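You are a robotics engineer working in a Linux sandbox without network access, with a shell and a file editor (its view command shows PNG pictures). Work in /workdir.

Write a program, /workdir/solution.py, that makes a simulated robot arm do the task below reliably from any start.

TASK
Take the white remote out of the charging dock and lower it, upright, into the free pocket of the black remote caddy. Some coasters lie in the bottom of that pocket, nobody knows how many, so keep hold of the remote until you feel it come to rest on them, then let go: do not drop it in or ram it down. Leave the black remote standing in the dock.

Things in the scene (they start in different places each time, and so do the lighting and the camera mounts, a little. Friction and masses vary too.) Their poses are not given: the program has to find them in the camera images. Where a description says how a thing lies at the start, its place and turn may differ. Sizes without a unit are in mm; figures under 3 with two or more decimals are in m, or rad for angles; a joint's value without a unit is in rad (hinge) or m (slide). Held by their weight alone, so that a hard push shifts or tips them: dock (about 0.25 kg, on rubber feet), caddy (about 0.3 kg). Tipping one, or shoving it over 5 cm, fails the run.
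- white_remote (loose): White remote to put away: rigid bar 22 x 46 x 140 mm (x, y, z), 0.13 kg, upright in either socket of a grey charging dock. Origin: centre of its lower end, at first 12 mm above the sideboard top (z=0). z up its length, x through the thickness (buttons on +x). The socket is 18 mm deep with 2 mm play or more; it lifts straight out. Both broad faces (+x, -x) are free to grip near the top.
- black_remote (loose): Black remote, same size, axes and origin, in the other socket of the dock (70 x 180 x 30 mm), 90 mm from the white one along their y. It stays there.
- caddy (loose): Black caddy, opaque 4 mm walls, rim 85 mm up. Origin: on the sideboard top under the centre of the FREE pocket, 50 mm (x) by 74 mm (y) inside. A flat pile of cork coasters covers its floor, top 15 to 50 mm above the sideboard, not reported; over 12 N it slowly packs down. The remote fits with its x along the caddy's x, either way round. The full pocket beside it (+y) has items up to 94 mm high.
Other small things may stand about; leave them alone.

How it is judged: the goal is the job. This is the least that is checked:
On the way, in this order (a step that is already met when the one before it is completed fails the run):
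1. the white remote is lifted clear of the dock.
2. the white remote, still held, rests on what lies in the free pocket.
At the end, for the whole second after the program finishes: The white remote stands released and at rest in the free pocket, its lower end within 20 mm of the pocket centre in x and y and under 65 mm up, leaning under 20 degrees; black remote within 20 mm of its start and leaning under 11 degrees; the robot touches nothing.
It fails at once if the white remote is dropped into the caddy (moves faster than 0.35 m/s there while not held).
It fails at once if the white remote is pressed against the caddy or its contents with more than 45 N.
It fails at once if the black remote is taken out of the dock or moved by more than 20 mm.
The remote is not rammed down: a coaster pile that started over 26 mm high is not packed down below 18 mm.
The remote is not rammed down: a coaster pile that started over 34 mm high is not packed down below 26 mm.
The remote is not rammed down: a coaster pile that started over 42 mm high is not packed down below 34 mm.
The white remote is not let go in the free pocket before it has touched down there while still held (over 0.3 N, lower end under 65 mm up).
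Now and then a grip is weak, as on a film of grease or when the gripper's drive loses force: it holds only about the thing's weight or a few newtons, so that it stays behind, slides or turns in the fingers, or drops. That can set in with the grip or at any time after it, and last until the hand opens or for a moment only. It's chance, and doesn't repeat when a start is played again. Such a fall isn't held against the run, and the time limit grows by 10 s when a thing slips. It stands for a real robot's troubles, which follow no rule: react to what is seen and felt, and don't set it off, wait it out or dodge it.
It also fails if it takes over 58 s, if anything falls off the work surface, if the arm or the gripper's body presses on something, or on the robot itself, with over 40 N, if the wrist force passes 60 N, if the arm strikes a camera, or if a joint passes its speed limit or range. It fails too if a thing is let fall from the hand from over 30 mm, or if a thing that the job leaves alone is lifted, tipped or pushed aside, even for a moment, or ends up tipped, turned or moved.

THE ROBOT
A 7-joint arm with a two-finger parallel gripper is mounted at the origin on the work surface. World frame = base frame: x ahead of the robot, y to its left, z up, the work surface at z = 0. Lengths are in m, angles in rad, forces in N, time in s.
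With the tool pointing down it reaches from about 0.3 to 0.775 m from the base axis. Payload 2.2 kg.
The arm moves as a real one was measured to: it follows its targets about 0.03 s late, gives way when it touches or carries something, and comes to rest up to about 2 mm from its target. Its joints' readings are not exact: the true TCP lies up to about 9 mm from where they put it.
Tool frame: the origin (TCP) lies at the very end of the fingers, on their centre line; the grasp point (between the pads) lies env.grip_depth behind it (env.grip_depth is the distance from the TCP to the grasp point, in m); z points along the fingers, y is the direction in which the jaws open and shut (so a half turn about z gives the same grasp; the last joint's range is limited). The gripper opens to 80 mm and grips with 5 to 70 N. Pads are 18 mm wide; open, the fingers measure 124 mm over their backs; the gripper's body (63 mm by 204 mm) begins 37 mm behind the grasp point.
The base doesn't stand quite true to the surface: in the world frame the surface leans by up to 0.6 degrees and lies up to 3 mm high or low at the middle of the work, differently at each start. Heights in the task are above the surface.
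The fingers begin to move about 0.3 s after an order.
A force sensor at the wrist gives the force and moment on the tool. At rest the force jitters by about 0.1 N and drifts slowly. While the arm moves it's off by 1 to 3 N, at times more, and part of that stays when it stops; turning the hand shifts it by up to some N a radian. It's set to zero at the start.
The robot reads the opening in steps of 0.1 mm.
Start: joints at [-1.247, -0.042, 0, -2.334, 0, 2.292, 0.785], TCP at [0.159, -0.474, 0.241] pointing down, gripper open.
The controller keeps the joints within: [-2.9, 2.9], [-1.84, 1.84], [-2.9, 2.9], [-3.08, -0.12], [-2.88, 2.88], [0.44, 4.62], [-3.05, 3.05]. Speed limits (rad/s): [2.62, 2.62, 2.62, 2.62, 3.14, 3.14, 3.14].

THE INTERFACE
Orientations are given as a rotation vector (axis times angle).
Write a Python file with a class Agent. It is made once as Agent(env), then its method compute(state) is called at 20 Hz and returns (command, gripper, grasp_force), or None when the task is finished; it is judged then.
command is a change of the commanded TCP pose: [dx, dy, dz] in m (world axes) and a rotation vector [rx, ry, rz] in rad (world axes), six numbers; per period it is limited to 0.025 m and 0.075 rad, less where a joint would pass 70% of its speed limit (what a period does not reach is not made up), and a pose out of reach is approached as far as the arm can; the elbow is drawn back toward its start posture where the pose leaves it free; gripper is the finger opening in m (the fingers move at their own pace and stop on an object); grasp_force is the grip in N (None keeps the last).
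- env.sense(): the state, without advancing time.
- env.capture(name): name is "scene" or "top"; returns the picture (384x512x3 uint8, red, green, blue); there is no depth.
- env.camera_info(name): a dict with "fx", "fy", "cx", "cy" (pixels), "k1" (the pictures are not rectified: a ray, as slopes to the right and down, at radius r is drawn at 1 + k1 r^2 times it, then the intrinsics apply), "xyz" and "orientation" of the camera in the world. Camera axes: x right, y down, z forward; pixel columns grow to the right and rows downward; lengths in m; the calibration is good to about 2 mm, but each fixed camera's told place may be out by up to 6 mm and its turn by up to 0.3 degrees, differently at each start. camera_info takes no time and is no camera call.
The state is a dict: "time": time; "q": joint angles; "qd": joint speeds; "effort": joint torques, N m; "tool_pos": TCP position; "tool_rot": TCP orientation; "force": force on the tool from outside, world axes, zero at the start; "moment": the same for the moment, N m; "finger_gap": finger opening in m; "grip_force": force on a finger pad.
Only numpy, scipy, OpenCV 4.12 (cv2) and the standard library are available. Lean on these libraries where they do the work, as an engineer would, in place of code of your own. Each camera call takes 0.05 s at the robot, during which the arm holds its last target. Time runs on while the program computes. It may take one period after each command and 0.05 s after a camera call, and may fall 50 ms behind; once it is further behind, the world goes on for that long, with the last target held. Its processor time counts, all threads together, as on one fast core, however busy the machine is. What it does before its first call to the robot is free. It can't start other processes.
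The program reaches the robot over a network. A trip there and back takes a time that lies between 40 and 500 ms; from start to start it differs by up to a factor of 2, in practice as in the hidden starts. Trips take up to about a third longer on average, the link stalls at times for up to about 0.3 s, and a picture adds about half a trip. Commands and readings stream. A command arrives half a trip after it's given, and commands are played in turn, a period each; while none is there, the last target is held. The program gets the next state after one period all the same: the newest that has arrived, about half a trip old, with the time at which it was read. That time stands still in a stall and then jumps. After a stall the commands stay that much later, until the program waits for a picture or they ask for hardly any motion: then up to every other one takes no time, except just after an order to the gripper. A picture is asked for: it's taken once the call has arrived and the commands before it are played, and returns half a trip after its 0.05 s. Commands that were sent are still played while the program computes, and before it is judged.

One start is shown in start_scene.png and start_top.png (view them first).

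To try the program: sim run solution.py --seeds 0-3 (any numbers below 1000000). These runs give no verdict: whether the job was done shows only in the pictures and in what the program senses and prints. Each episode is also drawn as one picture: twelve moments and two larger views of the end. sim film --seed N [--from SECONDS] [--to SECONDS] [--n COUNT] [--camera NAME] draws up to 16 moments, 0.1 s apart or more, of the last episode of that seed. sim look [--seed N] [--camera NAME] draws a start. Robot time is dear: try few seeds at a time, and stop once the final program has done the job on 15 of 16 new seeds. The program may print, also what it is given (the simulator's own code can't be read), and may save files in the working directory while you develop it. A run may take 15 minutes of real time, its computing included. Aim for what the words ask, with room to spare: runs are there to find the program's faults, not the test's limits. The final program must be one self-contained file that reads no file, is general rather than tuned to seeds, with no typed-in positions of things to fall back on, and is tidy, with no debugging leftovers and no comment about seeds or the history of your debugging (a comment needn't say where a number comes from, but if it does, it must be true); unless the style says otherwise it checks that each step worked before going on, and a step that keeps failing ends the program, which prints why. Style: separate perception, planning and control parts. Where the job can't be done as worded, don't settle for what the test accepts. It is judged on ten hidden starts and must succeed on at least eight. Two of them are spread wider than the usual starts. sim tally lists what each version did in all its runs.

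View /workdir/start_scene.png

View /workdir/start_top.png

```bash
cd /workdir; ls -la; sim --help; nproc; python3 -c "import cv2,scipy,numpy;print(cv2.__version__,scipy.__version__,numpy.__version__)"; python3 -c "import matplotlib"
```

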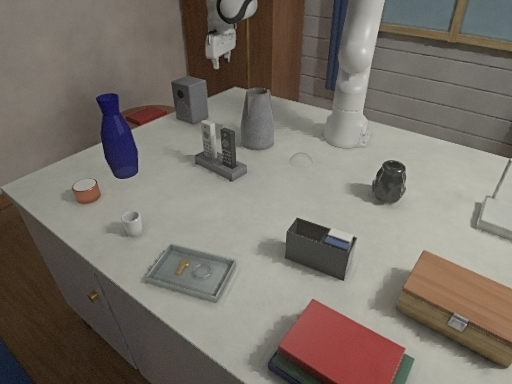

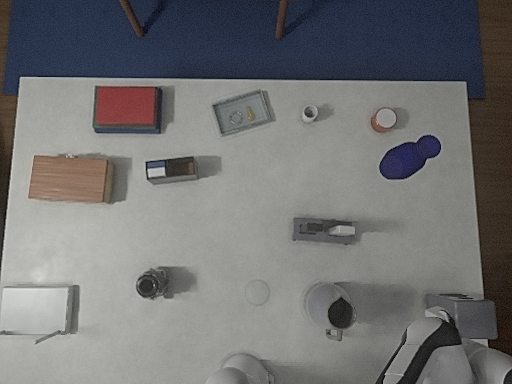

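```text
total 520
drwxr-xr-x  3 agent agent   4096 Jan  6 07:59 .
drwxr-xr-x 23 root  root    4096 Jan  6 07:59 ..
drwxr-xr-x  2 agent agent   4096 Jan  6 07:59 pics
-rw-r--r--  1 agent agent 253841 Jan  1  1970 start_scene.png
-rw-r--r--  1 agent agent 263631 Jan  1  1970 start_top.png
usage: sim [-h] {run,look,film,tally} ...

positional arguments:
  {run,look,film,tally}

options:
  -h, --help            show this help message and exit
4
4.12.0 1.16.1 2.3.5
Traceback (most recent call last):
  File "<string>", line 1, in <module>
    import matplotlib
ModuleNotFoundError: No module named 'matplotlib'
```

```bash
cd /workdir; sim run --help; sim look --help; sim film --help; sim tally; time sim look --seed 1; ls pics
```

```text
usage: sim run [-h] [--seeds SEEDS] [--film] program

positional arguments:
  program

options:
  -h, --help     show this help message and exit
  --seeds SEEDS
  --film
usage: sim look [-h] [--seed SEED] [--camera CAMERA]

options:
  -h, --help       show this help message and exit
  --seed SEED
  --camera CAMERA
usage: sim film [-h] [--seed SEED] [--from START] [--to STOP] [--n N]
                [--camera CAMERA]

options:
  -h, --help       show this help message and exit
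  --seed SEED
  --from START
  --to STOP
  --n N
  --camera CAMERA
no runs yet
picture: /workdir/pics/look_1.png
look_1.png

real	0m1.997s
user	0m0.026s
sys	0m0.007s
```

View /workdir/pics/look_1.png

```bash
cd /workdir; python3 -c "
import cv2
print(cv2.imread('pics/look_1.png').shape)"; sim look --seed 1 --camera top; ls pics
```

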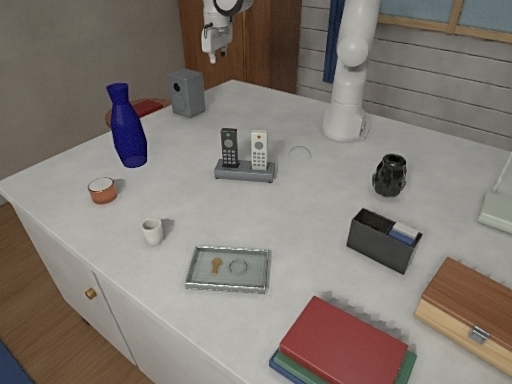

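```text
(384, 512, 3)
picture: /workdir/pics/look_2.png
look_1.png
look_2.png
```

```bash
cd /workdir; mkdir -p dev data; cat > dev/grab.py <<'E'
import numpy as np, pickle, time, os
class Agent:
    def __init__(s, env):
        s.env=env
        d={'info':{n:env.camera_info(n) for n in('scene','top')},'state':env.sense(),'gd':env.grip_depth}
        d['img']={n:[] for n in('scene','top')}
        for i in range(2):
          for n in('scene','top'):
            d['img'][n].append(env.capture(n)); print(n,env.sense()['time'])
        print(d['info'],d['state'],d['gd'],[a for a in dir(env) if a[0]!='_'], os.getcwd())
        k=len([f for f in os.listdir('/workdir/data') if f.startswith('s_')])
        pickle.dump(d,open('/workdir/data/s_%d_%d.pkl'%(time.time()*1000,os.getpid()),'wb'))
    def compute(s,st): return None
E
time sim run dev/grab.py --seeds 0-1; ls data pics
```

```text
seed 0: ran (1.79 s)
  peaks (forces smoothed over 0.04 s; joint_speed as a share of its limit): {'wrist_N': 0.06, 'joint_speed': 0.0}
  printed:
    scene 0.1083
    top 0.2167
    scene 0.3583
    top 0.4667
    {'scene': {'fx': 340.0062623957617, 'fy': 340.0062623957617, 'cx': 262.50046046685236, 'cy': 191.32081774293027, 'k1': -0.0716431484231146, 'xyz': array([1.14524774, 0.44654857, 0.63072301]), 'orientation': array([-1.1098637 , -2.24706672,  1.09560918])}, 'top': {'fx': 378.03012732617304, 'fy': 378.03012732617304, 'cx': 252.16937071992237, 'cy': 194.08313902561395, 'k1': 0.008991927566135328, 'xyz': array([ 0.37814388, -0.03004332,  1.17447041]), 'orientation': array([-2.13784615,  2.15412407, -0.14985766])}} {'time': 0.0, 'q': array([-1.24710234e+00, -4.24674389e-02,  1.19888047e-04, -2.33573222e+00,
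           -5.67350033e-06,  2.29227906e+00,  7.85404366e-01]), 'qd': array([-0.00381687, -0.00189872, -0.0036906 , -0.00074692,  0.00140889,
            0.00604976,  0.00051902]), 'effort': array([ -0.05212844, -26.71606053,  -0.07606641,  21.32029478,
             0.47440605,   2.47135226,  -0.07198269]), 'tool_pos': array([ 0.15890458, -0.47345874,  0.2409049 ]), 'tool_rot': array([-2.55002151e+00,  1.83396426e+00,  1.26538504e-03]), 'force': array([0., 0., 0.]), 'moment': array([-0.00175252, -0.0011336 , -0.00263607]), 'grip_force': 0.0, 'finger_gap': 0.080454} 0.0088 ['PlanningError', 'camera_info', 'capture', 'grip_depth', 'sense'] /workdir
seed 1: ran (1.82 s)
  peaks (forces smoothed over 0.04 s; joint_speed as a share of its limit): {'wrist_N': 0.04, 'joint_speed': 0.0}
  printed:
    scene 0.1
    top 0.2417
    scene 0.375
    top 0.5
    {'scene': {'fx': 340.0062623957617, 'fy': 340.0062623957617, 'cx': 262.50046046685236, 'cy': 191.32081774293027, 'k1': -0.0716431484231146, 'xyz': array([1.15276308, 0.42895773, 0.58170969]), 'orientation': array([-1.13444969, -2.19928368,  1.10889527])}, 'top': {'fx': 378.03012732617304, 'fy': 378.03012732617304, 'cx': 252.16937071992237, 'cy': 194.08313902561395, 'k1': 0.008991927566135328, 'xyz': array([ 0.37032196, -0.01227922,  1.19414828]), 'orientation': array([-2.12446603,  2.16785538, -0.15239146])}} {'time': 0.0, 'q': array([-1.24709950e+00, -4.24639865e-02,  1.00602780e-04, -2.33573482e+00,
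           -6.18190032e-06,  2.29228829e+00,  7.85398771e-01]), 'qd': array([-0.00326862, -0.00041987,  0.00391275,  0.00242664,  0.00188069,
            0.00352452,  0.00185194]), 'effort': array([  0.21562543, -26.78403157,   0.20151128,  21.28897252,
             0.47288198,   2.4667434 ,  -0.0730774 ]), 'tool_pos': array([ 0.15889703, -0.47346194,  0.24090287]), 'tool_rot': array([-2.55001310e+00,  1.83397851e+00,  1.26092438e-03]), 'force': array([0., 0., 0.]), 'moment': array([ 0.0026013 , -0.00595166,  0.00176086]), 'grip_force': 0.0, 'finger_gap': 0.080454} 0.0088 ['PlanningError', 'camera_info', 'capture', 'grip_depth', 'sense'] /workdir
2 run
data:
s_1799222426110_1017.pkl
s_1799222426989_1016.pkl

pics:
look_1.png
look_2.png

real	0m3.273s
user	0m0.031s
sys	0m0.005s
```

```bash
cd /workdir; rm data/*; sed -i '/print/d' dev/grab.py; for s in $(seq 0 23); do sim run dev/grab.py --seeds $s >/dev/null; mv data/s_*.pkl data/d$s.pkl; done; ls data pics
cat > dev/mont.py <<'E'
import pickle,cv2,numpy as np,sys
for n in('scene','top'):
  for b in (0,12):
    ims=[pickle.load(open(f'data/d{s}.pkl','rb'))['img'][n][0][...,::-1] for s in range(b,b+12)]
    cv2.imwrite(f'pics/m_{n}{b}.png',np.vstack([np.hstack(ims[i*4:i*4+4]) for i in range(3)]))
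E
python3 dev/mont.py
```

View /workdir/pics/m_scene0.png

View /workdir/pics/m_top0.png

View /workdir/pics/m_scene12.png

View /workdir/pics/m_top12.png

```text
data:

pics:
look_1.png
look_2.png
mv: cannot stat 'data/s_*.pkl': No such file or directory
mv: cannot stat 'data/s_*.pkl': No such file or directory
mv: cannot stat 'data/s_*.pkl': No such file or directory
mv: cannot stat 'data/s_*.pkl': No such file or directory
mv: cannot stat 'data/s_*.pkl': No such file or directory
mv: cannot stat 'data/s_*.pkl': No such file or directory
mv: cannot stat 'data/s_*.pkl': No such file or directory
mv: cannot stat 'data/s_*.pkl': No such file or directory
mv: cannot stat 'data/s_*.pkl': No such file or directory
mv: cannot stat 'data/s_*.pkl': No such file or directory
mv: cannot stat 'data/s_*.pkl': No such file or directory
mv: cannot stat 'data/s_*.pkl': No such file or directory
mv: cannot stat 'data/s_*.pkl': No such file or directory
mv: cannot stat 'data/s_*.pkl': No such file or directory
mv: cannot stat 'data/s_*.pkl': No such file or directory
mv: cannot stat 'data/s_*.pkl': No such file or directory
mv: cannot stat 'data/s_*.pkl': No such file or directory
mv: cannot stat 'data/s_*.pkl': No such file or directory
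mv: cannot stat 'data/s_*.pkl': No such file or directory
mv: cannot stat 'data/s_*.pkl': No such file or directory
mv: cannot stat 'data/s_*.pkl': No such file or directory
mv: cannot stat 'data/s_*.pkl': No such file or directory
mv: cannot stat 'data/s_*.pkl': No such file or directory
mv: cannot stat 'data/s_*.pkl': No such file or directory
Traceback (most recent call last):
  File "/workdir/dev/mont.py", line 4, in <module>
    ims=[pickle.load(open(f'data/d{s}.pkl','rb'))['img'][n][0][...,::-1] for s in range(b,b+12)]
                     ~~~~^^^^^^^^^^^^^^^^^^^^^^^
FileNotFoundError: [Errno 2] No such file or directory: 'data/d0.pkl'
```

```text
The path /workdir/pics/m_scene0.png does not exist. Please provide a valid path.
```

```text
The path /workdir/pics/m_top0.png does not exist. Please provide a valid path.
```

```text
The path /workdir/pics/m_scene12.png does not exist. Please provide a valid path.
```

```text
The path /workdir/pics/m_top12.png does not exist. Please provide a valid path.
```

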